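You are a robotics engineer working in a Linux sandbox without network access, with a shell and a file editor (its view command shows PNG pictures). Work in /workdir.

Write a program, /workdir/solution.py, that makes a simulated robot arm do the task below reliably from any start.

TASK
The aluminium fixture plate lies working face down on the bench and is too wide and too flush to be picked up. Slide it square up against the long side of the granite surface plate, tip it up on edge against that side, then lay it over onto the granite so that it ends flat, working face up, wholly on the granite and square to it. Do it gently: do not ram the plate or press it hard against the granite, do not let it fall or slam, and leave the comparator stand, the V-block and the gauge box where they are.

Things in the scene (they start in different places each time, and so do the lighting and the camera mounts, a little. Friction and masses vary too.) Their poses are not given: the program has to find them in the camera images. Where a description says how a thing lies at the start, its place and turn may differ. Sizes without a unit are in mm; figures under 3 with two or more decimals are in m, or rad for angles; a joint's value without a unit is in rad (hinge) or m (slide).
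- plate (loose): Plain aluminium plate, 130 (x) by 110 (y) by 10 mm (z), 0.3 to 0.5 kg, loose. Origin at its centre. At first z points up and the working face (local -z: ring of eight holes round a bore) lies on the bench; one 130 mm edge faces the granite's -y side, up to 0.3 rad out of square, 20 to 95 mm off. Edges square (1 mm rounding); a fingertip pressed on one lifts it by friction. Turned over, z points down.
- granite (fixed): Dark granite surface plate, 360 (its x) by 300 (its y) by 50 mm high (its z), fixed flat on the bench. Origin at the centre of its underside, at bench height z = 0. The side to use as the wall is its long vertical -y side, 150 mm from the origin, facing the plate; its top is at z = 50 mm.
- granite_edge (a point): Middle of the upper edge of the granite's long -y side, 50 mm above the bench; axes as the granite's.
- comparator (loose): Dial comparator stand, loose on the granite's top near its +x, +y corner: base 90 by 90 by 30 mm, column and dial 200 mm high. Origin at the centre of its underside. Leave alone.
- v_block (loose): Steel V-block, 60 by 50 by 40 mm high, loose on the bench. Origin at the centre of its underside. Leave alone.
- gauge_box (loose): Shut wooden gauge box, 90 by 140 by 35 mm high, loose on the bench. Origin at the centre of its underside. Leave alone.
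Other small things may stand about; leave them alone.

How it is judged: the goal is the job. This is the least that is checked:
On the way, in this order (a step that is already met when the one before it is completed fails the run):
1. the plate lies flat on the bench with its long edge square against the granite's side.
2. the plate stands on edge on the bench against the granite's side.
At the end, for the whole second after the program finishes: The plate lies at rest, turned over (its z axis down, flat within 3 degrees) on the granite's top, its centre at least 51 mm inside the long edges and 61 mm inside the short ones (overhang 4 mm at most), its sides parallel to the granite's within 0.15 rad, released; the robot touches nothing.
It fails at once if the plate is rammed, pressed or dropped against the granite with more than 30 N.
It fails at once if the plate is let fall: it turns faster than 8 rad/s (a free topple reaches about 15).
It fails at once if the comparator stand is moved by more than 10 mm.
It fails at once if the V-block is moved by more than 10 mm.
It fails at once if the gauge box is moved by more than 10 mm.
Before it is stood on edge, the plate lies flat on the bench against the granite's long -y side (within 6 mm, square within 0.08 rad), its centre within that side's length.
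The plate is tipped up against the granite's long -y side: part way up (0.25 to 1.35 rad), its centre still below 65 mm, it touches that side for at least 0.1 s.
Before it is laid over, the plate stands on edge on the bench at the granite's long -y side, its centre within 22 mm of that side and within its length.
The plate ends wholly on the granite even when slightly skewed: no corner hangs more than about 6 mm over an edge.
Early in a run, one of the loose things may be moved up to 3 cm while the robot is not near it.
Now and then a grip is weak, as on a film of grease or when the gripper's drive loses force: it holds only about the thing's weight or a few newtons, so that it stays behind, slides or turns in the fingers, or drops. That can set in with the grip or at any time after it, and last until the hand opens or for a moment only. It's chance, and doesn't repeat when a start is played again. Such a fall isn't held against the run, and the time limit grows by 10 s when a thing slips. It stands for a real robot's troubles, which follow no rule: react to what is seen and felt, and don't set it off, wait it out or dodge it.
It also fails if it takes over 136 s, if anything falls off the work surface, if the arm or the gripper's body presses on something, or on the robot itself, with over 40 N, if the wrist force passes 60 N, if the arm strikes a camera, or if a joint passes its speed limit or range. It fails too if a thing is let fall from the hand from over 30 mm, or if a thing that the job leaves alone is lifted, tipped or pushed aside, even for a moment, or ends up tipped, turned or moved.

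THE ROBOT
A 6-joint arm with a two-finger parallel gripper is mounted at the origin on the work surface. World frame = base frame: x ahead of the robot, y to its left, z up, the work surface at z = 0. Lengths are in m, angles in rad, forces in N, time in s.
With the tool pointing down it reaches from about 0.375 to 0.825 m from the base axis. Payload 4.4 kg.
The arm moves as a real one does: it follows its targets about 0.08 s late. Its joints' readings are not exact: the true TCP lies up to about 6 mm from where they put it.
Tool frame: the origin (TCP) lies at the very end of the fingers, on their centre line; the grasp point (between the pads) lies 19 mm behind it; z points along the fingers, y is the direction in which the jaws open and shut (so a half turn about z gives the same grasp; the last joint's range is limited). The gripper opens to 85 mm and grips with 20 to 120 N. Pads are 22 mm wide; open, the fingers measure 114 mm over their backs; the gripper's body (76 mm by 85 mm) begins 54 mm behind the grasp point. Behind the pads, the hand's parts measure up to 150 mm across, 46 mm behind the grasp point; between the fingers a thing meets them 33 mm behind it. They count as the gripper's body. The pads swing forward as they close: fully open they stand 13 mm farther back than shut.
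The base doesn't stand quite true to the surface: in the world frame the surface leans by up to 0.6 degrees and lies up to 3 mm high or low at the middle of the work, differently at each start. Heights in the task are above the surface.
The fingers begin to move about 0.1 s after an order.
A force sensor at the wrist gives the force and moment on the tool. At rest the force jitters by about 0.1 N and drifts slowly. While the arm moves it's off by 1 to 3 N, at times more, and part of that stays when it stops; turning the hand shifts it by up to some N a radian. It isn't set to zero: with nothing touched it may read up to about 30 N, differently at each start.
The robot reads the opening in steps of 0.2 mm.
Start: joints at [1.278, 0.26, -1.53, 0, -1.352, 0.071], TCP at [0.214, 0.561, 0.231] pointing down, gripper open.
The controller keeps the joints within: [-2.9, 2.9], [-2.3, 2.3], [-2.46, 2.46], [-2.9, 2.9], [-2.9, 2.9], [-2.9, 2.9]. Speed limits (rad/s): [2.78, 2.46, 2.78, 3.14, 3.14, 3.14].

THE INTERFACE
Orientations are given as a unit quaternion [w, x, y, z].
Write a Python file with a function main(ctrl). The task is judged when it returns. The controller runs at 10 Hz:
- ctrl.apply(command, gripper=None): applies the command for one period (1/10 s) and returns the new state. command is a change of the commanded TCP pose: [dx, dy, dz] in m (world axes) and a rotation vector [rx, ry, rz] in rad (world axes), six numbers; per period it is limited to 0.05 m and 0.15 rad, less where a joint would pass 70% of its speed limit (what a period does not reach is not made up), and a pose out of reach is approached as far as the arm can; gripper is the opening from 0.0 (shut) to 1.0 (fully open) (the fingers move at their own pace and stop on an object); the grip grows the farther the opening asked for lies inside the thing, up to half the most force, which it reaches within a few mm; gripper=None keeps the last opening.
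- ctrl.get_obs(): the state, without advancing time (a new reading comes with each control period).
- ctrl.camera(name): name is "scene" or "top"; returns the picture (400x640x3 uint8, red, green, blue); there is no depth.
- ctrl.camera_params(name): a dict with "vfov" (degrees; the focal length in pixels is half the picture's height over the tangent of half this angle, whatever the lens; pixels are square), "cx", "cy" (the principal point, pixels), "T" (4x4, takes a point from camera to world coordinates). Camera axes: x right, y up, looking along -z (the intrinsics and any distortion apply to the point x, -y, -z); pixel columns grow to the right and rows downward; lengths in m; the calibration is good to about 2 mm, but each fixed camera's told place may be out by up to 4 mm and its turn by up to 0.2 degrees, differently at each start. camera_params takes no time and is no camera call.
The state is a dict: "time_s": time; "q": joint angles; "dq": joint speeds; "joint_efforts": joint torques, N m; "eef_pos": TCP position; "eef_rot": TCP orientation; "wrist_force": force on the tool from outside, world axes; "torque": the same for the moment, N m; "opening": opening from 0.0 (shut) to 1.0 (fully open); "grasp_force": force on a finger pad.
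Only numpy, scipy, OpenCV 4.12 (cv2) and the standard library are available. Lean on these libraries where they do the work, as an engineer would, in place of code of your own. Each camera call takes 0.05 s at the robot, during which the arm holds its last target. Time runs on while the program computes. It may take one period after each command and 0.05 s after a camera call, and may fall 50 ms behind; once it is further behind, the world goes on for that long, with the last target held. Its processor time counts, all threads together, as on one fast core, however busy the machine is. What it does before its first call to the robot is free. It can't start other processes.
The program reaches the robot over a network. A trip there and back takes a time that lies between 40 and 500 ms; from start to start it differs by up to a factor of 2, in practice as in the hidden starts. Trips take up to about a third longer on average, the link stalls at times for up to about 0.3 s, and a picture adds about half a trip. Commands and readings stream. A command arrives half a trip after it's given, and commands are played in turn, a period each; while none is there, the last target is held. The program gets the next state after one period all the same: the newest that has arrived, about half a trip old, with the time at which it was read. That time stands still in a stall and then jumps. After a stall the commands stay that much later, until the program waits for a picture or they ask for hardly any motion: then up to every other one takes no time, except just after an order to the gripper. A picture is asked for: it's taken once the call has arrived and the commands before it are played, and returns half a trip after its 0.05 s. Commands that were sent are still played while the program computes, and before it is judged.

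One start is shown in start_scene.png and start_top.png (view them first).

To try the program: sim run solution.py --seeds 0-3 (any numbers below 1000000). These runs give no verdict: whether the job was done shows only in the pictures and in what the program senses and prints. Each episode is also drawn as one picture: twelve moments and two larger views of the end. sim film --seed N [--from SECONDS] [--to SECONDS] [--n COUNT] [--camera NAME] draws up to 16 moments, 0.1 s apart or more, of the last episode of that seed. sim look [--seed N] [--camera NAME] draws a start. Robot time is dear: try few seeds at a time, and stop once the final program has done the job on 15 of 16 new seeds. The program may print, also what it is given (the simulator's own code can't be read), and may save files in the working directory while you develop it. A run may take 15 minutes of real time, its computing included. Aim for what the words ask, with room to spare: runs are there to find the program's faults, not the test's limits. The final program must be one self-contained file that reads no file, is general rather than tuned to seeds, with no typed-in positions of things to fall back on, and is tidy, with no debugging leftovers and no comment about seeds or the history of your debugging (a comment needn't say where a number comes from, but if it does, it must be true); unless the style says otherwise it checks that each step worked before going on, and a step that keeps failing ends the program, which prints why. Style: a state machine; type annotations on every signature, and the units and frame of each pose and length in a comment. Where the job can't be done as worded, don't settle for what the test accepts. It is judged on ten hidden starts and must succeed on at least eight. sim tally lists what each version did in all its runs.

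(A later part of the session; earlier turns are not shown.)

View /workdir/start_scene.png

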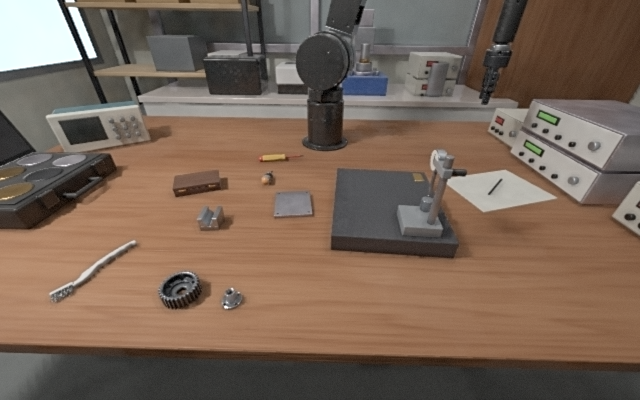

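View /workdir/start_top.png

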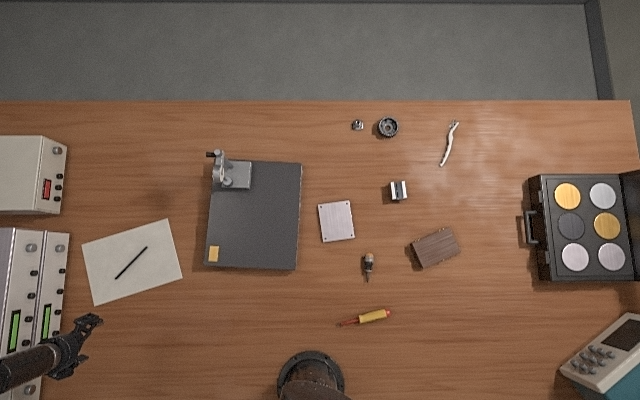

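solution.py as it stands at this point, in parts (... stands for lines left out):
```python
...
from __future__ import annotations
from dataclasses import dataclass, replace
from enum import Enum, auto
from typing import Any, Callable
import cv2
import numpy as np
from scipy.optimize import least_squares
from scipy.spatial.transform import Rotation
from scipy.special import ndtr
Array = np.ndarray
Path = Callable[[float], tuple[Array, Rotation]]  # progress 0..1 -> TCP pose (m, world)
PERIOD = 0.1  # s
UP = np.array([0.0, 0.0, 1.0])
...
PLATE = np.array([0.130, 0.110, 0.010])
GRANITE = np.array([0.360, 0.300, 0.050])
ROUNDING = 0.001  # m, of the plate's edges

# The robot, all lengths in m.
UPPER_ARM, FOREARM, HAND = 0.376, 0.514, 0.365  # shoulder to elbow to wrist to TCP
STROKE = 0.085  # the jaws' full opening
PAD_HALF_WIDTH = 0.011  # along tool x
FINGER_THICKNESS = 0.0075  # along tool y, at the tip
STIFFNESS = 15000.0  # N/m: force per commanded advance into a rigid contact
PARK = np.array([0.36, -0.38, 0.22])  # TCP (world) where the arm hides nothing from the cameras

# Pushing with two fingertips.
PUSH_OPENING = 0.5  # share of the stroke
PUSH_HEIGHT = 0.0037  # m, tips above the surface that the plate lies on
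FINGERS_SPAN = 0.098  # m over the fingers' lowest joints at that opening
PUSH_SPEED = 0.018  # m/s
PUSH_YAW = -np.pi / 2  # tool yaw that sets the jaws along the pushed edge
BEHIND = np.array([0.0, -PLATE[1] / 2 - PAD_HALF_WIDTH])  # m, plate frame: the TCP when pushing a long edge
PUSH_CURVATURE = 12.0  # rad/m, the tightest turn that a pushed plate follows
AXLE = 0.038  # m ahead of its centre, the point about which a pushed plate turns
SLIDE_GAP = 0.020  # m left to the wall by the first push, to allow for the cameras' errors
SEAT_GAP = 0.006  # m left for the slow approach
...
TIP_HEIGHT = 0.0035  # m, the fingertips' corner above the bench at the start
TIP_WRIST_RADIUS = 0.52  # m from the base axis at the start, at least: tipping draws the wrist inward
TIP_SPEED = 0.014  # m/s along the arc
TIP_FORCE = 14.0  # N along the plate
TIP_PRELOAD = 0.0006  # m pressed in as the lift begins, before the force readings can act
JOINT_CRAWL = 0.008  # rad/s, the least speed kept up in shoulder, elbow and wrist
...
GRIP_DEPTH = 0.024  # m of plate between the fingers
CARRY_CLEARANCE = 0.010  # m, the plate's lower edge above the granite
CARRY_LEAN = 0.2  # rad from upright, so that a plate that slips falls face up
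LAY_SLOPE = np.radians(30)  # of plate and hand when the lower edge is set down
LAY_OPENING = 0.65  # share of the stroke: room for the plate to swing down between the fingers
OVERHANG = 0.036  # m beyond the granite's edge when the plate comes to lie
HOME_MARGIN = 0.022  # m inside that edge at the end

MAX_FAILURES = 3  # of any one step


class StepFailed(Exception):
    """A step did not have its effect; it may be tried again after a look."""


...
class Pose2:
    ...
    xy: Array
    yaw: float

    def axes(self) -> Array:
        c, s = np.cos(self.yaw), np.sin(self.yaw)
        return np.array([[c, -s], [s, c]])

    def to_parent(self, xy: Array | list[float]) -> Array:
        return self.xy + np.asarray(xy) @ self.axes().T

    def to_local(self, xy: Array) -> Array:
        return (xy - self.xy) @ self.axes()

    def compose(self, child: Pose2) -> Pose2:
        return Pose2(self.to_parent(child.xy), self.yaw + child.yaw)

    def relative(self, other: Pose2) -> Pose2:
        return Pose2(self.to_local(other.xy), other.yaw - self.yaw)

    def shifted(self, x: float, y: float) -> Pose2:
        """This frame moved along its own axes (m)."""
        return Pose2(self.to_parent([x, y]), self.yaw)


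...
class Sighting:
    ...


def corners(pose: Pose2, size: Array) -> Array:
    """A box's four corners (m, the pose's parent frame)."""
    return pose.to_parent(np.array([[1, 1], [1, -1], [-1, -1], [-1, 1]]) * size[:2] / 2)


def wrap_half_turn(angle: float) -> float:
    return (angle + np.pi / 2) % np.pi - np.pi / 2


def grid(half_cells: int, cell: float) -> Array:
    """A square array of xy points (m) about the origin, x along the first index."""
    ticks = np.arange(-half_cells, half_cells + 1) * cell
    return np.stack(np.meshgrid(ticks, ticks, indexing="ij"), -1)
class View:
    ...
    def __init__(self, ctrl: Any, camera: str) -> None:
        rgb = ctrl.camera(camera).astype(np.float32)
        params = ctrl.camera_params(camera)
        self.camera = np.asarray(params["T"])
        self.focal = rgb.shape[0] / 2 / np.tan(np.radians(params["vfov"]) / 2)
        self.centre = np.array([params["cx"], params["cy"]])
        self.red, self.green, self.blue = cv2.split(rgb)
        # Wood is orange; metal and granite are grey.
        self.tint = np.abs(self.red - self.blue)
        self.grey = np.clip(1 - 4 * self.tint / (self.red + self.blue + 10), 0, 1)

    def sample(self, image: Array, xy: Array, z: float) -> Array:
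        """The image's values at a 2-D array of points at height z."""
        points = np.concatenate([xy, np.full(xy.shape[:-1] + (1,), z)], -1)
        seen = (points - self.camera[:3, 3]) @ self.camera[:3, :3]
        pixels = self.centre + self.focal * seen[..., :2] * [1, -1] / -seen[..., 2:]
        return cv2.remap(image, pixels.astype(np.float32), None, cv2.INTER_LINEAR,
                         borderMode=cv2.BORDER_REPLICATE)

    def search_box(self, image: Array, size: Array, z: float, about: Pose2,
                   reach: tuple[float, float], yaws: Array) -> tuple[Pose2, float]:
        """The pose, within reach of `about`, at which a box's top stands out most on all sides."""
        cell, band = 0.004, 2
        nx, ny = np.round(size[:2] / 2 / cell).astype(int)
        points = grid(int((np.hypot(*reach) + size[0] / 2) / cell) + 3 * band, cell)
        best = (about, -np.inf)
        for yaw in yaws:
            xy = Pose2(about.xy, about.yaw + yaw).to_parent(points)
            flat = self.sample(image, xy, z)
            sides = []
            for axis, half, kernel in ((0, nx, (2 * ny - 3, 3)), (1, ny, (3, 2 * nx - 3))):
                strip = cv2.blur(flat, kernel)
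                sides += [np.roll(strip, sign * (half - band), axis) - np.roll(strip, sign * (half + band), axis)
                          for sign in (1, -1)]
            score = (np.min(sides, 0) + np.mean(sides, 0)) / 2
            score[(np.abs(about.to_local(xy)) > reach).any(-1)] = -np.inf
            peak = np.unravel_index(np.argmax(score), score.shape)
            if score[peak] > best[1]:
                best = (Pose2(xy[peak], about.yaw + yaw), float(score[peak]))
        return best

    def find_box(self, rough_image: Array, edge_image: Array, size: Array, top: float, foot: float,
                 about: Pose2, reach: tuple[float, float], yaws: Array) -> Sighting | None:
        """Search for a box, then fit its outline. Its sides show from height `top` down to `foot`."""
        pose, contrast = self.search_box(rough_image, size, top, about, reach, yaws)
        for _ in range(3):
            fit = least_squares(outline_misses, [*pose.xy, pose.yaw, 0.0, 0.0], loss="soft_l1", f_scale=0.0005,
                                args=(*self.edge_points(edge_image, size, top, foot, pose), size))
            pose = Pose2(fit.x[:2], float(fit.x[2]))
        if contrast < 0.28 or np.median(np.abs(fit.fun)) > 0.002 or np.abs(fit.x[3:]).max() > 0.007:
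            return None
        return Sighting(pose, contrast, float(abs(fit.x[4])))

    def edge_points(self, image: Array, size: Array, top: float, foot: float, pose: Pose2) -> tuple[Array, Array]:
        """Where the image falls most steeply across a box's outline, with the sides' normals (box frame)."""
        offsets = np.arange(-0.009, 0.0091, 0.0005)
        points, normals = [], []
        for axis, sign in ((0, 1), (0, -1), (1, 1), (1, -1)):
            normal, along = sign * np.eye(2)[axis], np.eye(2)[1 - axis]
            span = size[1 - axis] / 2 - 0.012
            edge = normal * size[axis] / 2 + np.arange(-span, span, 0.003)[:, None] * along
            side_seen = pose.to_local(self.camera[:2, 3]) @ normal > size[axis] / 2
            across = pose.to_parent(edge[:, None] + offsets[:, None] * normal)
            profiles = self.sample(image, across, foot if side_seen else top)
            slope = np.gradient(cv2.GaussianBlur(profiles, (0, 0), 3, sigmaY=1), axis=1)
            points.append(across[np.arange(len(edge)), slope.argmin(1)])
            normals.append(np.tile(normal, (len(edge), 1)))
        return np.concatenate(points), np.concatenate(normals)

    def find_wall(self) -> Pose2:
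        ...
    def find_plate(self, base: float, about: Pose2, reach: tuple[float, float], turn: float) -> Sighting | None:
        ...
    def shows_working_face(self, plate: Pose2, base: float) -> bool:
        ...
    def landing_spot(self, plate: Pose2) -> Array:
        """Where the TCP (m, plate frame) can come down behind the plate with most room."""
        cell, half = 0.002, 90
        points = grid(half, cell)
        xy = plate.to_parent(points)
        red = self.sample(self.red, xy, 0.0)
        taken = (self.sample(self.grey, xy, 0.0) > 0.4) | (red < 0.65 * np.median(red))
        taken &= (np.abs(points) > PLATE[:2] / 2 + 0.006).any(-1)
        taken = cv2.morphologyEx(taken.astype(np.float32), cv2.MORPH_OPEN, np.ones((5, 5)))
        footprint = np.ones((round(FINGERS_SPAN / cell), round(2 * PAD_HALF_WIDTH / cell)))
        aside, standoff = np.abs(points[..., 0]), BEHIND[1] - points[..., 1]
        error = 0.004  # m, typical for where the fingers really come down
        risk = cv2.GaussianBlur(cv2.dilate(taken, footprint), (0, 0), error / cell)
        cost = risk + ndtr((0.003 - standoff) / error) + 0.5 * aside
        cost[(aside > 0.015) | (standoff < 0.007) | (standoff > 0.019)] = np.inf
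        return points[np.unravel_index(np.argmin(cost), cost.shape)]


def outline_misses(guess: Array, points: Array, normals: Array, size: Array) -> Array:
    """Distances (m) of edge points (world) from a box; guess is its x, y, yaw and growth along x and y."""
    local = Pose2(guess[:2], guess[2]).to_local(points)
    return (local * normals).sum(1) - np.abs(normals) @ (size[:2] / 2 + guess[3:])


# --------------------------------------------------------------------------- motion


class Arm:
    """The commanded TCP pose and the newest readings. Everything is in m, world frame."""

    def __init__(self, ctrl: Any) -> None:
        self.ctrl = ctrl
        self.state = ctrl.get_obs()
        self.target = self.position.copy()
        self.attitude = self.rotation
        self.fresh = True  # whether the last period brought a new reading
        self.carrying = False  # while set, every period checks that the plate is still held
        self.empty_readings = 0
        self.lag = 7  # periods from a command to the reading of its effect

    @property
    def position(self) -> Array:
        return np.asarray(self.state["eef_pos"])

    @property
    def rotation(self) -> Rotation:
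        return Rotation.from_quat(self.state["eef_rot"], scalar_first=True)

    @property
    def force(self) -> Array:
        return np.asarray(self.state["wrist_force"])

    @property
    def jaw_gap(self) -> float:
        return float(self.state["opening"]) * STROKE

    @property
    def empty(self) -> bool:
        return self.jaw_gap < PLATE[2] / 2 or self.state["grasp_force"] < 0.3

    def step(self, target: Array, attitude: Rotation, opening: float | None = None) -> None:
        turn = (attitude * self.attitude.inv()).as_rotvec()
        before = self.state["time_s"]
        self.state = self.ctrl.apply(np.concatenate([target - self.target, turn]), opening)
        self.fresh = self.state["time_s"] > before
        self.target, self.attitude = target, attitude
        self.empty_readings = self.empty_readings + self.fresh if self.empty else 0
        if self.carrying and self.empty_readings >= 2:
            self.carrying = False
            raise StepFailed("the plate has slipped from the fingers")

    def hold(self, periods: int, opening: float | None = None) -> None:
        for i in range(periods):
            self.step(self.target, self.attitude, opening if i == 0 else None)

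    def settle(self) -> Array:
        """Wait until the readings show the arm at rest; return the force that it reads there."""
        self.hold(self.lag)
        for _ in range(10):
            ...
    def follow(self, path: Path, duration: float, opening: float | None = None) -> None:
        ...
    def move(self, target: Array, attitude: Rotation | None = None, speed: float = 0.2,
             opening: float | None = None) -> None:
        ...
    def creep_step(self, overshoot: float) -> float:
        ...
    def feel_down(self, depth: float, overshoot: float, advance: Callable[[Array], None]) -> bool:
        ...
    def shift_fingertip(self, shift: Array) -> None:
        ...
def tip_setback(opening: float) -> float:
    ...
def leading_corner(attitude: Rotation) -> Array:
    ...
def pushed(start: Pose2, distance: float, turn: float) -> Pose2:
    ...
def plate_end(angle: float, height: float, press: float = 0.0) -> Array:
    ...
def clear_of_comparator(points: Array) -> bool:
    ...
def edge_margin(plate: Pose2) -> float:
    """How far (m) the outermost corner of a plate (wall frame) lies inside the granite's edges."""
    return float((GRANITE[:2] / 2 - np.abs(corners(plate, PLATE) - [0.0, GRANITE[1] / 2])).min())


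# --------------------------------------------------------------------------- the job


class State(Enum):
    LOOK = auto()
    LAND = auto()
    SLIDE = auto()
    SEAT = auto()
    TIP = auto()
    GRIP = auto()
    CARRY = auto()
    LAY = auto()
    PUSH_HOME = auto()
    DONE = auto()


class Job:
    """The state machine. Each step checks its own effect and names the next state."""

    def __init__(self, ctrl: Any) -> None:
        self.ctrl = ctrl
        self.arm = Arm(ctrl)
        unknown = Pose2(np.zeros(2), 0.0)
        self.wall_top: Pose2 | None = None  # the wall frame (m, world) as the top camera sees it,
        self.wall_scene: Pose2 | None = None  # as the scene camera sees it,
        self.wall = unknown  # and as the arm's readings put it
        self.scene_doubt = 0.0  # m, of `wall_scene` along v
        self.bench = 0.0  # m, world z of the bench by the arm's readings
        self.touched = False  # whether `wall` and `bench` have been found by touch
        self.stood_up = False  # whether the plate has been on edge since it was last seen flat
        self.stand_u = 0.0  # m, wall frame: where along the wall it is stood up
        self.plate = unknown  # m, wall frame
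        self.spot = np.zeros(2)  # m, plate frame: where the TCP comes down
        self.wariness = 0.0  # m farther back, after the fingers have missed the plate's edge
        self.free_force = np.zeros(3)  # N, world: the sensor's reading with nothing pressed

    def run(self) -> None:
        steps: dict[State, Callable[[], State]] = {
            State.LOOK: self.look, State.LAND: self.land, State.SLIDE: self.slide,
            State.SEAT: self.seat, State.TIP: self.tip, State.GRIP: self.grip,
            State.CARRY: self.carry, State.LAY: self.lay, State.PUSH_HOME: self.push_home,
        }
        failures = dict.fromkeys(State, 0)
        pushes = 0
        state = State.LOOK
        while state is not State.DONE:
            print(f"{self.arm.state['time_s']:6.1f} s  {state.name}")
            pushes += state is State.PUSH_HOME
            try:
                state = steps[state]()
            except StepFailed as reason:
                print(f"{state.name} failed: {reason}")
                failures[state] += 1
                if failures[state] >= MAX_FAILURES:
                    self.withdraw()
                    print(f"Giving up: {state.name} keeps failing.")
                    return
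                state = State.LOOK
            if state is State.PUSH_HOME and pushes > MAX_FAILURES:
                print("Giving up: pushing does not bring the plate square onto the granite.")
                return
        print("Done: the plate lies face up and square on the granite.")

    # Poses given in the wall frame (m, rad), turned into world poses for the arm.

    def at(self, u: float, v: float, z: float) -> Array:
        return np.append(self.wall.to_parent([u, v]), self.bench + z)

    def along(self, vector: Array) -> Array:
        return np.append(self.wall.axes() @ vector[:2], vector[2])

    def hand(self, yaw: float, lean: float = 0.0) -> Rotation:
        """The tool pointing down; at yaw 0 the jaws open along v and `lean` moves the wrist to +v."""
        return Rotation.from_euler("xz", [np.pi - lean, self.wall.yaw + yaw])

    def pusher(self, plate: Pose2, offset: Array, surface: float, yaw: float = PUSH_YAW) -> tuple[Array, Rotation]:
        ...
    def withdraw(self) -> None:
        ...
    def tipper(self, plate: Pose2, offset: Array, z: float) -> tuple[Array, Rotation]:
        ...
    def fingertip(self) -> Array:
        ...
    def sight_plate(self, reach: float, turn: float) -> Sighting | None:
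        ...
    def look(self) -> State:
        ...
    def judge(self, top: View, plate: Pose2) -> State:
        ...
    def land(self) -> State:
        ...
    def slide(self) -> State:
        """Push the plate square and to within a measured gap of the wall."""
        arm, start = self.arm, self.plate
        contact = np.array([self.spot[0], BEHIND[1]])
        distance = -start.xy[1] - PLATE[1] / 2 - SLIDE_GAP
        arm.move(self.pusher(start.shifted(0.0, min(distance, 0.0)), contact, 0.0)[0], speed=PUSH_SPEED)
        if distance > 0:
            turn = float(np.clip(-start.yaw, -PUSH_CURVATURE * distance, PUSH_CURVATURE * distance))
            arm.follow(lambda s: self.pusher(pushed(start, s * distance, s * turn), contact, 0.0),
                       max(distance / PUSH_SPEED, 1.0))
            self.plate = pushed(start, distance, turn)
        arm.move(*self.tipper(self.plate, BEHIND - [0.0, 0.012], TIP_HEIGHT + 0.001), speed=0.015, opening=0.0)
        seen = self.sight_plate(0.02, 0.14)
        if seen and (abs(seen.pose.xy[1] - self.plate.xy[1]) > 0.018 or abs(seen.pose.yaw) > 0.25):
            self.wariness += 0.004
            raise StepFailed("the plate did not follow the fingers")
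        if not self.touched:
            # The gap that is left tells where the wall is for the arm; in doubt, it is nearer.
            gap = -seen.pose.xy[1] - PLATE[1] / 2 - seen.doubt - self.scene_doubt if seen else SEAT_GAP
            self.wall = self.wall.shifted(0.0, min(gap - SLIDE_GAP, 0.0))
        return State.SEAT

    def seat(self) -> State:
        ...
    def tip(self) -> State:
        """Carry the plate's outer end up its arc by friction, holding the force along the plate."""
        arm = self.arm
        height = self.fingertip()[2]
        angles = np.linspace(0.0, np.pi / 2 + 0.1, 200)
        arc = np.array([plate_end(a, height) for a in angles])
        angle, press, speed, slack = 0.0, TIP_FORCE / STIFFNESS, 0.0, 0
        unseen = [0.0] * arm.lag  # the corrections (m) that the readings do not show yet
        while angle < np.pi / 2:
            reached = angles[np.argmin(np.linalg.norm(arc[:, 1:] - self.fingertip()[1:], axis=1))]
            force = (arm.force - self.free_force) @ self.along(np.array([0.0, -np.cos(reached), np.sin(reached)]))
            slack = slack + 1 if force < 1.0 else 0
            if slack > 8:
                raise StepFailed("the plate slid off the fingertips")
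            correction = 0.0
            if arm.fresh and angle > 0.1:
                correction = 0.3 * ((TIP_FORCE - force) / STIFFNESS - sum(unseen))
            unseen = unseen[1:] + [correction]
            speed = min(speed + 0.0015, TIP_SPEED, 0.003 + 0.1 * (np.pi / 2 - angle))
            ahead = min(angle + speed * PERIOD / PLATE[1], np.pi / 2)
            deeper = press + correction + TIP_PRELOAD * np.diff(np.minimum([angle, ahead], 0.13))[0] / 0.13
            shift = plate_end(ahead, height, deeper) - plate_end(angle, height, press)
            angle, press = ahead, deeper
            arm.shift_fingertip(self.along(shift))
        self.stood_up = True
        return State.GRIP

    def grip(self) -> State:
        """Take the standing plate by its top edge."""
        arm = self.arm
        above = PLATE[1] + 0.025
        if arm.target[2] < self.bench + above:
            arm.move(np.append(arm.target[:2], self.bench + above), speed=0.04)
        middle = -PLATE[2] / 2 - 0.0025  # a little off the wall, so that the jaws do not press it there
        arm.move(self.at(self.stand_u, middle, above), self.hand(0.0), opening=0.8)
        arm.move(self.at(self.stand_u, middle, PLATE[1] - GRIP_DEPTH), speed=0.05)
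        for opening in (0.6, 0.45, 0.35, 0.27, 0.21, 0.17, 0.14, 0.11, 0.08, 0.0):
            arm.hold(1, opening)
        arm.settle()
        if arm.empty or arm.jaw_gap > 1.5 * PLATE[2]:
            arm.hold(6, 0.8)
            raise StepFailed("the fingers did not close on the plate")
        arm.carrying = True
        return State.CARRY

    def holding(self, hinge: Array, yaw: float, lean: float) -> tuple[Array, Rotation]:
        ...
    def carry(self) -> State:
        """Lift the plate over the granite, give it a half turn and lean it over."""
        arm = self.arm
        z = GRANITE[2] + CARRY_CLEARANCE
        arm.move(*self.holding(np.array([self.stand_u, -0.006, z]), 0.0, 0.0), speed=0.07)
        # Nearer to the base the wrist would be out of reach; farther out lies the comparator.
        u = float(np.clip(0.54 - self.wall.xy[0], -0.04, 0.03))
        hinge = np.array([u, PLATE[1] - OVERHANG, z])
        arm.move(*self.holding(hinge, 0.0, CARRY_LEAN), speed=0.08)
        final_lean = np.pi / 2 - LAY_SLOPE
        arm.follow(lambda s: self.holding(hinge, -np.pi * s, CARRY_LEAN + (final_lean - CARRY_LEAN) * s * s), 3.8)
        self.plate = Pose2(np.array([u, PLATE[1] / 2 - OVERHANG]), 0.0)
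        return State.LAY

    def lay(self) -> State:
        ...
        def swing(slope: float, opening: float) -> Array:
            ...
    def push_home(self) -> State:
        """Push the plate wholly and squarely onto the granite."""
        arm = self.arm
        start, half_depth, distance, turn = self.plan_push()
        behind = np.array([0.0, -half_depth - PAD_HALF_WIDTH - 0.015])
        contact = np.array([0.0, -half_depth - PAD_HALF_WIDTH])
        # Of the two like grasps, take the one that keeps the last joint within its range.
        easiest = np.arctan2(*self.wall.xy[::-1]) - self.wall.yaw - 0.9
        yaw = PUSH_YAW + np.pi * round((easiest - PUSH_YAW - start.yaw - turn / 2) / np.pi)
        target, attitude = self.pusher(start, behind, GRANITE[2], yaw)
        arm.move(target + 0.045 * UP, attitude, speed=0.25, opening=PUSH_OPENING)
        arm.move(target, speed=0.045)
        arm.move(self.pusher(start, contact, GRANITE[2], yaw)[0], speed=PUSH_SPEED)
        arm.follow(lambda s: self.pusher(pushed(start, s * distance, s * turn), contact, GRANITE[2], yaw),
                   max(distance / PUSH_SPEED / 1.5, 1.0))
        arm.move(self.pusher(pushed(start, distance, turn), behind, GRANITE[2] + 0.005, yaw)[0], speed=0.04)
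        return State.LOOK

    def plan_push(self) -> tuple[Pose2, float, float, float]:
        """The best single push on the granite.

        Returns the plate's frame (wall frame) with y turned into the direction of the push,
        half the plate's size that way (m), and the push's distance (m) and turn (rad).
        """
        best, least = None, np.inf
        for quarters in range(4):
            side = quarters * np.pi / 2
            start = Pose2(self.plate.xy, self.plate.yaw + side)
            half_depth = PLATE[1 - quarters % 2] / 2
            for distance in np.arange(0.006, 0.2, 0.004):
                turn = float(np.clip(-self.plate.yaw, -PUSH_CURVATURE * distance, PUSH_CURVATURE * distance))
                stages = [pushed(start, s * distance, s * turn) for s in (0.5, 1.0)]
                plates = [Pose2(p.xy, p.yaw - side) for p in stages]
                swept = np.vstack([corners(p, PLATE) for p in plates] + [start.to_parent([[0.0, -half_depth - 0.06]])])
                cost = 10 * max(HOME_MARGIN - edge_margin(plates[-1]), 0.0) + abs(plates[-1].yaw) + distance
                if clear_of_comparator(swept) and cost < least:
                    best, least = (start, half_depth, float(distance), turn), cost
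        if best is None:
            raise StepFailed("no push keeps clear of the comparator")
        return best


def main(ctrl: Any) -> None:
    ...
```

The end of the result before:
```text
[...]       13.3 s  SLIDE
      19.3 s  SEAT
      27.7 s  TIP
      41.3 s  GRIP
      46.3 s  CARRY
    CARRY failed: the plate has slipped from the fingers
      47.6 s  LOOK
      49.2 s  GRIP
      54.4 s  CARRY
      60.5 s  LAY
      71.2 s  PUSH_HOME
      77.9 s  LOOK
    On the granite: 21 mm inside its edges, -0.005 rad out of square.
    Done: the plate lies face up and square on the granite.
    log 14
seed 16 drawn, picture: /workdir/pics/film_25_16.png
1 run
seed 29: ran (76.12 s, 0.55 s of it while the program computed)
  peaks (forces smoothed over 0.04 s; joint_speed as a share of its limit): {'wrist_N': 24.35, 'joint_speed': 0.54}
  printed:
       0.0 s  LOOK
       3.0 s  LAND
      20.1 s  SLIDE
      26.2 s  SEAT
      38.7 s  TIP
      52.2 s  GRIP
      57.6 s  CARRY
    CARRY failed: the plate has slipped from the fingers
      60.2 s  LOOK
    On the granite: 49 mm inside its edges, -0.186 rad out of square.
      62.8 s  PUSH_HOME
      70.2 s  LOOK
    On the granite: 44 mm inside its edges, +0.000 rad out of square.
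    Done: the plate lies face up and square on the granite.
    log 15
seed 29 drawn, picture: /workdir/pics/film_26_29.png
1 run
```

```bash
cd /workdir && python3 - <<'E'
s=open('solution.py').read()
def rep(a,b):
    global s
    assert a in s,a
    s=s.replace(a,b)
rep("if contrast < 0.28 or np.median(np.abs(fit.fun)) > 0.002 or np.abs(fit.x[3:]).max() > 0.007:\n",
    "ragged = np.median(np.abs(fit.fun)) > 0.002 or np.abs(fit.x[3:]).max() > 0.007\n        if contrast < self.least_contrast or ragged:\n")
rep("        self.red, self.green","        self.least_contrast = LEAST_CONTRAST[camera]\n        self.red, self.green")
rep("MAX_FAILURES = 3 ",'LEAST_CONTRAST = {"top": 0.28, "scene": 0.15}  # of a box against its surroundings, per camera\nMAX_FAILURES = 3 ')
rep("        if seen and (abs(seen.pose.xy[1] - self.plate.xy[1]) > 0.018 or abs(seen.pose.yaw) > 0.25):",
    "        miss = self.plate.relative(seen.pose if seen else self.plate)\n        if abs(miss.xy[1]) > 0.018 or abs(miss.yaw) > 0.2:")
rep("where the arm hides nothing from the cameras","where the arm hides neither plate nor granite")
rep('''    def to_parent(self, xy: Array | list[float]) -> Array:
''','''    def to_parent(self, xy: Array | list[float]) -> Array:
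        """Points (m) from this frame into its parent."""
''')
rep('''    def to_local(self, xy: Array) -> Array:
''','''    def to_local(self, xy: Array) -> Array:
        """Points (m) from the parent frame into this one."""
''')
rep('''child: Pose2) -> Pose2:
''','''child: Pose2) -> Pose2:
        """A pose from this frame into its parent."""
''')
rep('''other: Pose2) -> Pose2:
''','''other: Pose2) -> Pose2:
        """A pose from the parent frame into this one."""
''')
rep('''def wrap_half_turn(angle: float) -> float:
''','''def wrap_half_turn(angle: float) -> float:
    """An angle (rad) brought within a quarter turn of zero, for things alike after a half turn."""
''')
rep('''z: float) -> Array:
        return np.append(self.wall.to_parent''','''z: float) -> Array:
        """A point (m) from the wall frame into the world."""
        return np.append(self.wall.to_parent''')
rep('''vector: Array) -> Array:
''','''vector: Array) -> Array:
        """A vector from the wall frame into the world."""
''')
rep('''opening: float | None = None) -> None:
        turn = (att''','''opening: float | None = None) -> None:
        """Command a pose, and perhaps an opening (share of the stroke), for one period."""
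        turn = (att''')
rep('''    def jaw_gap(self) -> float:
''','''    def jaw_gap(self) -> float:
        """The distance (m) between the pads."""
''')
rep("# Poses given in the wall frame (m, rad), turned into world poses for the arm.","# Helpers. Plates and heights are in m, wall frame; the TCP poses returned are in the world frame.")
rep("        above = PLATE[1] + 0.025\n","        above = PLATE[1] + 0.025  # m, wall frame, as are the other coordinates here\n")
rep("        z = GRANITE[2] + CARRY_CLEARANCE\n","        z = GRANITE[2] + CARRY_CLEARANCE  # m, wall frame, as are u and the hinge\n")
rep("BEHIND[1]])\n","BEHIND[1]])  # m, plate frame\n")
rep("- SLIDE_GAP\n        arm.move","- SLIDE_GAP  # m to push\n        arm.move")
rep("PAD_HALF_WIDTH - 0.015])\n        contact = np.array([0.0, -half_depth - PAD_HALF_WIDTH])","PAD_HALF_WIDTH - 0.015])  # m, in the frame `start`\n        contact = np.array([0.0, -half_depth - PAD_HALF_WIDTH])  # likewise")
rep("        height = self.fingertip()[2]\n","        height = self.fingertip()[2]  # m up the plate's end\n")
rep("        angle, press, speed, slack = 0.0, TIP_FORCE / STIFFNESS, 0.0, 0\n","        angle, speed = 0.0, 0.0  # rad and m/s, as commanded\n        press = TIP_FORCE / STIFFNESS  # m by which the command lies inside the plate\n        slack = 0  # periods without force\n")
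rep("        cell, band = 0.004, 2\n","        cell, band = 0.004, 2  # m; cells inside and outside an edge at which it is compared\n")
rep("0.0091, 0.0005)\n","0.0091, 0.0005)  # m across the outline\n")
rep("        cell, half = 0.002, 90\n        points = grid(half, cell)\n","        cell = 0.002  # m\n        points = grid(90, cell)  # m, plate frame\n")
rep("                swept = np.vstack([corners(p, PLATE) for p in plates] + [start.to_parent([[0.0, -half_depth - 0.06]])])\n","                hand = start.to_parent([0.0, -half_depth - 0.06])\n                swept = np.vstack([hand] + [corners(p, PLATE) for p in plates])\n")
rep("        self.wall = unknown  #","        self.wall = unknown  #")
open('solution.py','w').write(s)
E
sed -n '1,/^class Job/p' solution.py; awk 'length>120' solution.py; sim run solution.py --seeds 100-107 | grep -v "s  [A-Z_]*$"
```

```text
"""Turn the fixture plate over onto the granite surface plate.

The fingertips slide the plate square against the granite's side and tip it up
by friction. The hand then takes it by its top edge, sets its lower edge on the
granite and lets it down on one finger. For that finger to get out from under
it without a drop, the held edge must come down beyond the granite's edge, so
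the plate is given a half turn on the way and is pushed fully on afterwards.

Units are m, rad, N and s. Frames:
  world  the robot's base frame.
  wall   origin at the foot of the middle of the granite's -y side; u along that
         side, v into the granite, z up from the bench.
  tool   origin at the TCP; z along the fingers, y along the jaws' travel.
"""
from __future__ import annotations

from dataclasses import dataclass, replace
from enum import Enum, auto
from typing import Any, Callable

import cv2
import numpy as np
from scipy.optimize import least_squares
from scipy.spatial.transform import Rotation
from scipy.special import ndtr

Array = np.ndarray
Path = Callable[[float], tuple[Array, Rotation]]  # progress 0..1 -> TCP pose (m, world)

PERIOD = 0.1  # s
UP = np.array([0.0, 0.0, 1.0])

# The things: sizes in m along their own x, y, z.
PLATE = np.array([0.130, 0.110, 0.010])
GRANITE = np.array([0.360, 0.300, 0.050])
ROUNDING = 0.001  # m, of the plate's edges

# The robot, all lengths in m.
UPPER_ARM, FOREARM, HAND = 0.376, 0.514, 0.365  # shoulder to elbow to wrist to TCP
STROKE = 0.085  # the jaws' full opening
PAD_HALF_WIDTH = 0.011  # along tool x
FINGER_THICKNESS = 0.0075  # along tool y, at the tip
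STIFFNESS = 15000.0  # N/m: force per commanded advance into a rigid contact
PARK = np.array([0.36, -0.38, 0.22])  # TCP (world) where the arm hides neither plate nor granite

# Pushing with two fingertips.
PUSH_OPENING = 0.5  # share of the stroke
PUSH_HEIGHT = 0.0037  # m, tips above the surface that the plate lies on
FINGERS_SPAN = 0.098  # m over the fingers' lowest joints at that opening
PUSH_SPEED = 0.018  # m/s
PUSH_YAW = -np.pi / 2  # tool yaw that sets the jaws along the pushed edge
BEHIND = np.array([0.0, -PLATE[1] / 2 - PAD_HALF_WIDTH])  # m, plate frame: the TCP when pushing a long edge
PUSH_CURVATURE = 12.0  # rad/m, the tightest turn that a pushed plate follows
AXLE = 0.038  # m ahead of its centre, the point about which a pushed plate turns
SLIDE_GAP = 0.020  # m left to the wall by the first push, to allow for the cameras' errors
SEAT_GAP = 0.006  # m left for the slow approach

# Tipping.
TIP_HEIGHT = 0.0035  # m, the fingertips' corner above the bench at the start
TIP_WRIST_RADIUS = 0.52  # m from the base axis at the start, at least: tipping draws the wrist inward
TIP_SPEED = 0.014  # m/s along the arc
TIP_FORCE = 14.0  # N along the plate
TIP_PRELOAD = 0.0006  # m pressed in as the lift begins, before the force readings can act
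JOINT_CRAWL = 0.008  # rad/s, the least speed kept up in shoulder, elbow and wrist

# Laying over.
GRIP_DEPTH = 0.024  # m of plate between the fingers
CARRY_CLEARANCE = 0.010  # m, the plate's lower edge above the granite
CARRY_LEAN = 0.2  # rad from upright, so that a plate that slips falls face up
LAY_SLOPE = np.radians(30)  # of plate and hand when the lower edge is set down
LAY_OPENING = 0.65  # share of the stroke: room for the plate to swing down between the fingers
OVERHANG = 0.036  # m beyond the granite's edge when the plate comes to lie
HOME_MARGIN = 0.022  # m inside that edge at the end

LEAST_CONTRAST = {"top": 0.28, "scene": 0.15}  # of a box against its surroundings, per camera
MAX_FAILURES = 3  # of any one step


class StepFailed(Exception):
    """A step did not have its effect; it may be tried again after a look."""


# --------------------------------------------------------------------------- vision


@dataclass(frozen=True)
class Pose2:
    """A horizontal frame: origin xy (m) and yaw (rad) in its parent frame."""

    xy: Array
    yaw: float

    def axes(self) -> Array:
        c, s = np.cos(self.yaw), np.sin(self.yaw)
        return np.array([[c, -s], [s, c]])

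    def to_parent(self, xy: Array | list[float]) -> Array:
        """Points (m) from this frame into its parent."""
        return self.xy + np.asarray(xy) @ self.axes().T

    def to_local(self, xy: Array) -> Array:
        """Points (m) from the parent frame into this one."""
        return (xy - self.xy) @ self.axes()

    def compose(self, child: Pose2) -> Pose2:
        """A pose from this frame into its parent."""
        return Pose2(self.to_parent(child.xy), self.yaw + child.yaw)

    def relative(self, other: Pose2) -> Pose2:
        """A pose from the parent frame into this one."""
        return Pose2(self.to_local(other.xy), other.yaw - self.yaw)

    def shifted(self, x: float, y: float) -> Pose2:
        """This frame moved along its own axes (m)."""
        return Pose2(self.to_parent([x, y]), self.yaw)


@dataclass(frozen=True)
class Sighting:
    """A box found in a picture."""

    pose: Pose2  # m, world frame unless said otherwise
    contrast: float  # against its surroundings
    doubt: float  # m by which the two sides across its y disagree with the fitted place


def corners(pose: Pose2, size: Array) -> Array:
    """A box's four corners (m, the pose's parent frame)."""
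    return pose.to_parent(np.array([[1, 1], [1, -1], [-1, -1], [-1, 1]]) * size[:2] / 2)


def wrap_half_turn(angle: float) -> float:
    """An angle (rad) brought within a quarter turn of zero, for things alike after a half turn."""
    return (angle + np.pi / 2) % np.pi - np.pi / 2


def grid(half_cells: int, cell: float) -> Array:
    """A square array of xy points (m) about the origin, x along the first index."""
    ticks = np.arange(-half_cells, half_cells + 1) * cell
    return np.stack(np.meshgrid(ticks, ticks, indexing="ij"), -1)


class View:
    """One picture and its calibration. All poses and points are in m, world frame."""

    def __init__(self, ctrl: Any, camera: str) -> None:
        rgb = ctrl.camera(camera).astype(np.float32)
        params = ctrl.camera_params(camera)
        self.camera = np.asarray(params["T"])
        self.focal = rgb.shape[0] / 2 / np.tan(np.radians(params["vfov"]) / 2)
        self.centre = np.array([params["cx"], params["cy"]])
        self.least_contrast = LEAST_CONTRAST[camera]
        self.red, self.green, self.blue = cv2.split(rgb)
        # Wood is orange; metal and granite are grey.
        self.tint = np.abs(self.red - self.blue)
        self.grey = np.clip(1 - 4 * self.tint / (self.red + self.blue + 10), 0, 1)

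    def sample(self, image: Array, xy: Array, z: float) -> Array:
        """The image's values at a 2-D array of points at height z."""
        points = np.concatenate([xy, np.full(xy.shape[:-1] + (1,), z)], -1)
        seen = (points - self.camera[:3, 3]) @ self.camera[:3, :3]
        pixels = self.centre + self.focal * seen[..., :2] * [1, -1] / -seen[..., 2:]
        return cv2.remap(image, pixels.astype(np.float32), None, cv2.INTER_LINEAR,
                         borderMode=cv2.BORDER_REPLICATE)

    def search_box(self, image: Array, size: Array, z: float, about: Pose2,
                   reach: tuple[float, float], yaws: Array) -> tuple[Pose2, float]:
        """The pose, within reach of `about`, at which a box's top stands out most on all sides."""
        cell, band = 0.004, 2  # m; cells inside and outside an edge at which it is compared
        nx, ny = np.round(size[:2] / 2 / cell).astype(int)
        points = grid(int((np.hypot(*reach) + size[0] / 2) / cell) + 3 * band, cell)
        best = (about, -np.inf)
        for yaw in yaws:
            xy = Pose2(about.xy, about.yaw + yaw).to_parent(points)
            flat = self.sample(image, xy, z)
            sides = []
            for axis, half, kernel in ((0, nx, (2 * ny - 3, 3)), (1, ny, (3, 2 * nx - 3))):
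                strip = cv2.blur(flat, kernel)
                sides += [np.roll(strip, sign * (half - band), axis) - np.roll(strip, sign * (half + band), axis)
                          for sign in (1, -1)]
            score = (np.min(sides, 0) + np.mean(sides, 0)) / 2
            score[(np.abs(about.to_local(xy)) > reach).any(-1)] = -np.inf
            peak = np.unravel_index(np.argmax(score), score.shape)
            if score[peak] > best[1]:
                best = (Pose2(xy[peak], about.yaw + yaw), float(score[peak]))
        return best

    def find_box(self, rough_image: Array, edge_image: Array, size: Array, top: float, foot: float,
                 about: Pose2, reach: tuple[float, float], yaws: Array) -> Sighting | None:
        """Search for a box, then fit its outline. Its sides show from height `top` down to `foot`."""
        pose, contrast = self.search_box(rough_image, size, top, about, reach, yaws)
        for _ in range(3):
            fit = least_squares(outline_misses, [*pose.xy, pose.yaw, 0.0, 0.0], loss="soft_l1", f_scale=0.0005,
                                args=(*self.edge_points(edge_image, size, top, foot, pose), size))
            pose = Pose2(fit.x[:2], float(fit.x[2]))
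        ragged = np.median(np.abs(fit.fun)) > 0.002 or np.abs(fit.x[3:]).max() > 0.007
        if contrast < self.least_contrast or ragged:
            return None
        return Sighting(pose, contrast, float(abs(fit.x[4])))

    def edge_points(self, image: Array, size: Array, top: float, foot: float, pose: Pose2) -> tuple[Array, Array]:
        """Where the image falls most steeply across a box's outline, with the sides' normals (box frame)."""
        offsets = np.arange(-0.009, 0.0091, 0.0005)  # m across the outline
        points, normals = [], []
        for axis, sign in ((0, 1), (0, -1), (1, 1), (1, -1)):
            normal, along = sign * np.eye(2)[axis], np.eye(2)[1 - axis]
            span = size[1 - axis] / 2 - 0.012
            edge = normal * size[axis] / 2 + np.arange(-span, span, 0.003)[:, None] * along
            side_seen = pose.to_local(self.camera[:2, 3]) @ normal > size[axis] / 2
            across = pose.to_parent(edge[:, None] + offsets[:, None] * normal)
            profiles = self.sample(image, across, foot if side_seen else top)
            slope = np.gradient(cv2.GaussianBlur(profiles, (0, 0), 3, sigmaY=1), axis=1)
            points.append(across[np.arange(len(edge)), slope.argmin(1)])
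            normals.append(np.tile(normal, (len(edge), 1)))
        return np.concatenate(points), np.concatenate(normals)

    def find_wall(self) -> Pose2:
        """The wall frame, from a search of the arm's whole reach ahead."""
        dark_grey = self.grey * np.clip((220 - self.green) / 50, 0, 1)
        granite = self.find_box(dark_grey, -np.minimum(self.tint, 45), GRANITE, GRANITE[2], 0.0,
                                Pose2(np.array([0.6, 0.1]), 0.0), (0.25, 0.4), np.arange(-0.48, 0.49, 0.04))
        if granite is None:
            raise StepFailed("the granite is not in sight")
        return granite.pose.shifted(0.0, -GRANITE[1] / 2)

    def find_plate(self, base: float, about: Pose2, reach: tuple[float, float], turn: float) -> Sighting | None:
        """The plate lying flat at height `base`, within `reach` and `turn` (rad) of `about`."""
        metal = (1.5 * self.blue - 0.5 * self.red) / 100
        yaws = np.linspace(-turn, turn, 2 * round(turn / 0.07) + 1)
        face = base + PLATE[2]  # its sides mirror the bench, so only the face stands out
        return self.find_box(metal, metal, PLATE, face, face, about, reach, yaws)

    def shows_working_face(self, plate: Pose2, base: float) -> bool:
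        """Whether the bore shows dark in the middle of the plate."""
        face = self.sample(self.green, plate.to_parent(grid(20, 0.002)), base + PLATE[2])
        return bool(face[18:23, 18:23].mean() < 0.8 * np.median(face))

    def landing_spot(self, plate: Pose2) -> Array:
        """Where the TCP (m, plate frame) can come down behind the plate with most room."""
        cell = 0.002  # m
        points = grid(90, cell)  # m, plate frame
        xy = plate.to_parent(points)
        red = self.sample(self.red, xy, 0.0)
        taken = (self.sample(self.grey, xy, 0.0) > 0.4) | (red < 0.65 * np.median(red))
        taken &= (np.abs(points) > PLATE[:2] / 2 + 0.006).any(-1)
        taken = cv2.morphologyEx(taken.astype(np.float32), cv2.MORPH_OPEN, np.ones((5, 5)))
        footprint = np.ones((round(FINGERS_SPAN / cell), round(2 * PAD_HALF_WIDTH / cell)))
        aside, standoff = np.abs(points[..., 0]), BEHIND[1] - points[..., 1]
        error = 0.004  # m, typical for where the fingers really come down
        risk = cv2.GaussianBlur(cv2.dilate(taken, footprint), (0, 0), error / cell)
        cost = risk + ndtr((0.003 - standoff) / error) + 0.5 * aside
        cost[(aside > 0.015) | (standoff < 0.007) | (standoff > 0.019)] = np.inf
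        return points[np.unravel_index(np.argmin(cost), cost.shape)]


def outline_misses(guess: Array, points: Array, normals: Array, size: Array) -> Array:
    """Distances (m) of edge points (world) from a box; guess is its x, y, yaw and growth along x and y."""
    local = Pose2(guess[:2], guess[2]).to_local(points)
    return (local * normals).sum(1) - np.abs(normals) @ (size[:2] / 2 + guess[3:])


# --------------------------------------------------------------------------- motion


class Arm:
    """The commanded TCP pose and the newest readings. Everything is in m, world frame."""

    def __init__(self, ctrl: Any) -> None:
        self.ctrl = ctrl
        self.state = ctrl.get_obs()
        self.target = self.position.copy()
        self.attitude = self.rotation
        self.fresh = True  # whether the last period brought a new reading
        self.carrying = False  # while set, every period checks that the plate is still held
        self.empty_readings = 0
        self.lag = 7  # periods from a command to the reading of its effect

    @property
    def position(self) -> Array:
        return np.asarray(self.state["eef_pos"])

    @property
    def rotation(self) -> Rotation:
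        return Rotation.from_quat(self.state["eef_rot"], scalar_first=True)

    @property
    def force(self) -> Array:
        return np.asarray(self.state["wrist_force"])

    @property
    def jaw_gap(self) -> float:
        """The distance (m) between the pads."""
        return float(self.state["opening"]) * STROKE

    @property
    def empty(self) -> bool:
        return self.jaw_gap < PLATE[2] / 2 or self.state["grasp_force"] < 0.3

    def step(self, target: Array, attitude: Rotation, opening: float | None = None) -> None:
        """Command a pose, and perhaps an opening (share of the stroke), for one period."""
        turn = (attitude * self.attitude.inv()).as_rotvec()
        before = self.state["time_s"]
        self.state = self.ctrl.apply(np.concatenate([target - self.target, turn]), opening)
        self.fresh = self.state["time_s"] > before
        self.target, self.attitude = target, attitude
        self.empty_readings = self.empty_readings + self.fresh if self.empty else 0
        if self.carrying and self.empty_readings >= 2:
            self.carrying = False
            raise StepFailed("the plate has slipped from the fingers")

    def hold(self, periods: int, opening: float | None = None) -> None:
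        for i in range(periods):
            self.step(self.target, self.attitude, opening if i == 0 else None)

    def settle(self) -> Array:
        """Wait until the readings show the arm at rest; return the force that it reads there."""
        self.hold(self.lag)
        for _ in range(10):
            self.hold(1)
            if self.fresh and np.abs(self.state["dq"]).max() < 0.02:
                break
        return self.force

    def follow(self, path: Path, duration: float, opening: float | None = None) -> None:
        """Run along a path with a smooth start and stop, and measure the lag if it is fast."""
        periods = int(np.ceil(duration / PERIOD))
        sent, lags = [], []
        for i in range(1, periods + 1):
            t = i / periods
            self.step(*path(t * t * (3 - 2 * t)), opening if i == 1 else None)
            sent.append(self.target)
            if i > 12 and np.linalg.norm(sent[-1] - sent[-2]) > 0.01:
                lags.append(np.argmin(np.linalg.norm(np.array(sent[::-1]) - self.position, axis=1)))
        if len(lags) > 5:
            self.lag = int(np.ceil(np.median(lags)))

    def move(self, target: Array, attitude: Rotation | None = None, speed: float = 0.2,
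             opening: float | None = None) -> None:
        """Move in a straight line at a mean speed (m/s)."""
        start, first = self.target, self.attitude
        turn = np.zeros(3) if attitude is None else (attitude * first.inv()).as_rotvec()
        duration = max(np.linalg.norm(target - start) / speed, np.linalg.norm(turn) / 0.9, 0.4)
        self.follow(lambda s: (start + s * (target - start), Rotation.from_rotvec(s * turn) * first),
                    duration, opening)

    def creep_step(self, overshoot: float) -> float:
        """The advance (m) for this period that keeps the force of a sudden contact to `overshoot`."""
        return overshoot / STIFFNESS / self.lag if self.fresh else 0.0

    def feel_down(self, depth: float, overshoot: float, advance: Callable[[Array], None]) -> bool:
        """Descend by calls of `advance` (m), at most by `depth`; return whether something was touched."""
        rest = self.settle()
        lowest = self.target[2] - depth
        while self.target[2] > lowest:
            advance(-self.creep_step(overshoot) * UP)
            if (self.force - rest)[2] > 3.5:
                return True
        return False

    def shift_fingertip(self, shift: Array) -> None:
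        """Shift the shut fingertips' leading corner (m) and pitch the hand outward as it goes.

        A joint that reverses in contact sticks for some mm of commanded travel, which the
        stiff contact turns into tens of newtons. The pitch is the least that keeps the
        shoulder, the elbow and the wrist each turning one way.
        """
        azimuth, shoulder, elbow, _, wrist, _ = self.state["q"]
        outward = np.array([np.cos(azimuth), np.sin(azimuth), 0.0])
        slopes = np.cumsum([shoulder, -elbow, -wrist])  # of the links, from upright
        swing = np.array([np.cos(slopes), -np.sin(slopes)]) * [UPPER_ARM, FOREARM, HAND]
        jacobian = np.vstack([np.cumsum(swing[:, ::-1], axis=1)[:, ::-1], -np.ones(3)]) * [-1, 1, -1]
        for_shift = np.linalg.solve(jacobian, [shift @ outward, shift[2], 0.0])
        for_pitch = np.linalg.solve(jacobian, [0.0, 0.0, 1.0])
        pitch = np.max((JOINT_CRAWL * PERIOD - for_shift) / for_pitch)
        attitude = Rotation.from_rotvec(pitch * np.cross(outward, UP)) * self.attitude
        corner = leading_corner(self.attitude)
        self.step(self.target + shift + self.attitude.apply(corner) - attitude.apply(corner), attitude)


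def tip_setback(opening: float) -> float:
    """How far (m) the fingertips stand behind the TCP at an opening (share of the stroke)."""
    return 0.013 * opening ** 2.5


def leading_corner(attitude: Rotation) -> Array:
    """The lowest point (m, tool frame) of the shut fingertips' edge that faces the wall."""
    tilt = attitude.apply([0.0, 1.0, 0.0])[2]
    return np.array([-PAD_HALF_WIDTH, -FINGER_THICKNESS * np.sign(tilt), 0.0])


def pushed(start: Pose2, distance: float, turn: float) -> Pose2:
    """A plate's pose after a push along its y by `distance` (m) on an arc of `turn` (rad)."""
    axle = Pose2(start.shifted(0.0, AXLE).xy, start.yaw + turn / 2)
    chord = distance * np.sinc(turn / 2 / np.pi)
    return Pose2(axle.to_parent([0.0, chord]), start.yaw + turn).shifted(0.0, -AXLE)


def plate_end(angle: float, height: float, press: float = 0.0) -> Array:
    """A point (m, wall frame) on the outer end of a plate tipped up against the wall by `angle`.

    It lies `height` (m) from the working face and `press` (m) inside the end.
    """
    c, s = np.cos(angle), np.sin(angle)
    heel = np.array([0.0, -ROUNDING - (PLATE[2] - 2 * ROUNDING) * s, ROUNDING])
    return (heel + (PLATE[1] - ROUNDING - press) * np.array([0.0, -c, s])
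            + (height - ROUNDING) * np.array([0.0, s, c]))


def clear_of_comparator(points: Array) -> bool:
    """Whether points (m, wall frame) keep out of the granite's +x, +y corner."""
    return not ((points[:, 0] > 0.02) & (points[:, 1] > 0.55 * GRANITE[1])).any()


def edge_margin(plate: Pose2) -> float:
    """How far (m) the outermost corner of a plate (wall frame) lies inside the granite's edges."""
    return float((GRANITE[:2] / 2 - np.abs(corners(plate, PLATE) - [0.0, GRANITE[1] / 2])).min())


# --------------------------------------------------------------------------- the job


class State(Enum):
    LOOK = auto()
    LAND = auto()
    SLIDE = auto()
    SEAT = auto()
    TIP = auto()
    GRIP = auto()
    CARRY = auto()
    LAY = auto()
    PUSH_HOME = auto()
    DONE = auto()


class Job:
seed 100: ran (73.68 s, 0.41 s of it while the program computed)
  peaks (forces smoothed over 0.04 s; joint_speed as a share of its limit): {'wrist_N': 23.39, 'joint_speed': 0.54}
  printed:
    On the granite: 24 mm inside its edges, -0.002 rad out of square.
    Done: the plate lies face up and square on the granite.
seed 101: ran (76.9 s, 0.46 s of it while the program computed)
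  peaks (forces smoothed over 0.04 s; joint_speed as a share of its limit): {'wrist_N': 26.24, 'joint_speed': 0.54}
  printed:
    On the granite: 20 mm inside its edges, +0.002 rad out of square.
    Done: the plate lies face up and square on the granite.
seed 102: ran (77.96 s, 0.5 s of it while the program computed)
  peaks (forces smoothed over 0.04 s; joint_speed as a share of its limit): {'wrist_N': 24.48, 'joint_speed': 0.54}
  printed:
    On the granite: 21 mm inside its edges, +0.002 rad out of square.
    Done: the plate lies face up and square on the granite.
seed 103: ran (92.23 s, 0.47 s of it while the program computed)
  peaks (forces smoothed over 0.04 s; joint_speed as a share of its limit): {'wrist_N': 19.2, 'joint_speed': 0.54}
  printed:
    On the granite: 25 mm inside its edges, -0.001 rad out of square.
    Done: the plate lies face up and square on the granite.
seed 104: ran (71.59 s, 0.59 s of it while the program computed)
  peaks (forces smoothed over 0.04 s; joint_speed as a share of its limit): {'wrist_N': 19.31, 'joint_speed': 0.54}
  printed:
    On the granite: 20 mm inside its edges, -0.000 rad out of square.
    Done: the plate lies face up and square on the granite.
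seed 105: ran (76.03 s, 0.55 s of it while the program computed)
  peaks (forces smoothed over 0.04 s; joint_speed as a share of its limit): {'wrist_N': 24.14, 'joint_speed': 0.54}
  printed:
    On the granite: 23 mm inside its edges, +0.008 rad out of square.
    Done: the plate lies face up and square on the granite.
seed 106: ran (81.75 s, 0.53 s of it while the program computed)
  peaks (forces smoothed over 0.04 s; joint_speed as a share of its limit): {'wrist_N': 18.5, 'joint_speed': 0.54}
  printed:
    On the granite: 23 mm inside its edges, -0.007 rad out of square.
    Done: the plate lies face up and square on the granite.
seed 107: ran (83.65 s, 0.48 s of it while the program computed)
  peaks (forces smoothed over 0.04 s; joint_speed as a share of its limit): {'wrist_N': 17.95, 'joint_speed': 0.54}
  printed:
    On the granite: 23 mm inside its edges, -0.004 rad out of square.
    Done: the plate lies face up and square on the granite.
seed 100 drawn, picture: /workdir/pics/film_34_100.png
seed 101 drawn, picture: /workdir/pics/film_34_101.png
seed 102 drawn, picture: /workdir/pics/film_34_102.png
seed 103 drawn, picture: /workdir/pics/film_34_103.png
seed 104 drawn, picture: /workdir/pics/film_34_104.png
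seed 105 drawn, picture: /workdir/pics/film_34_105.png
seed 106 drawn, picture: /workdir/pics/film_34_106.png
seed 107 drawn, picture: /workdir/pics/film_34_107.png
8 run
```

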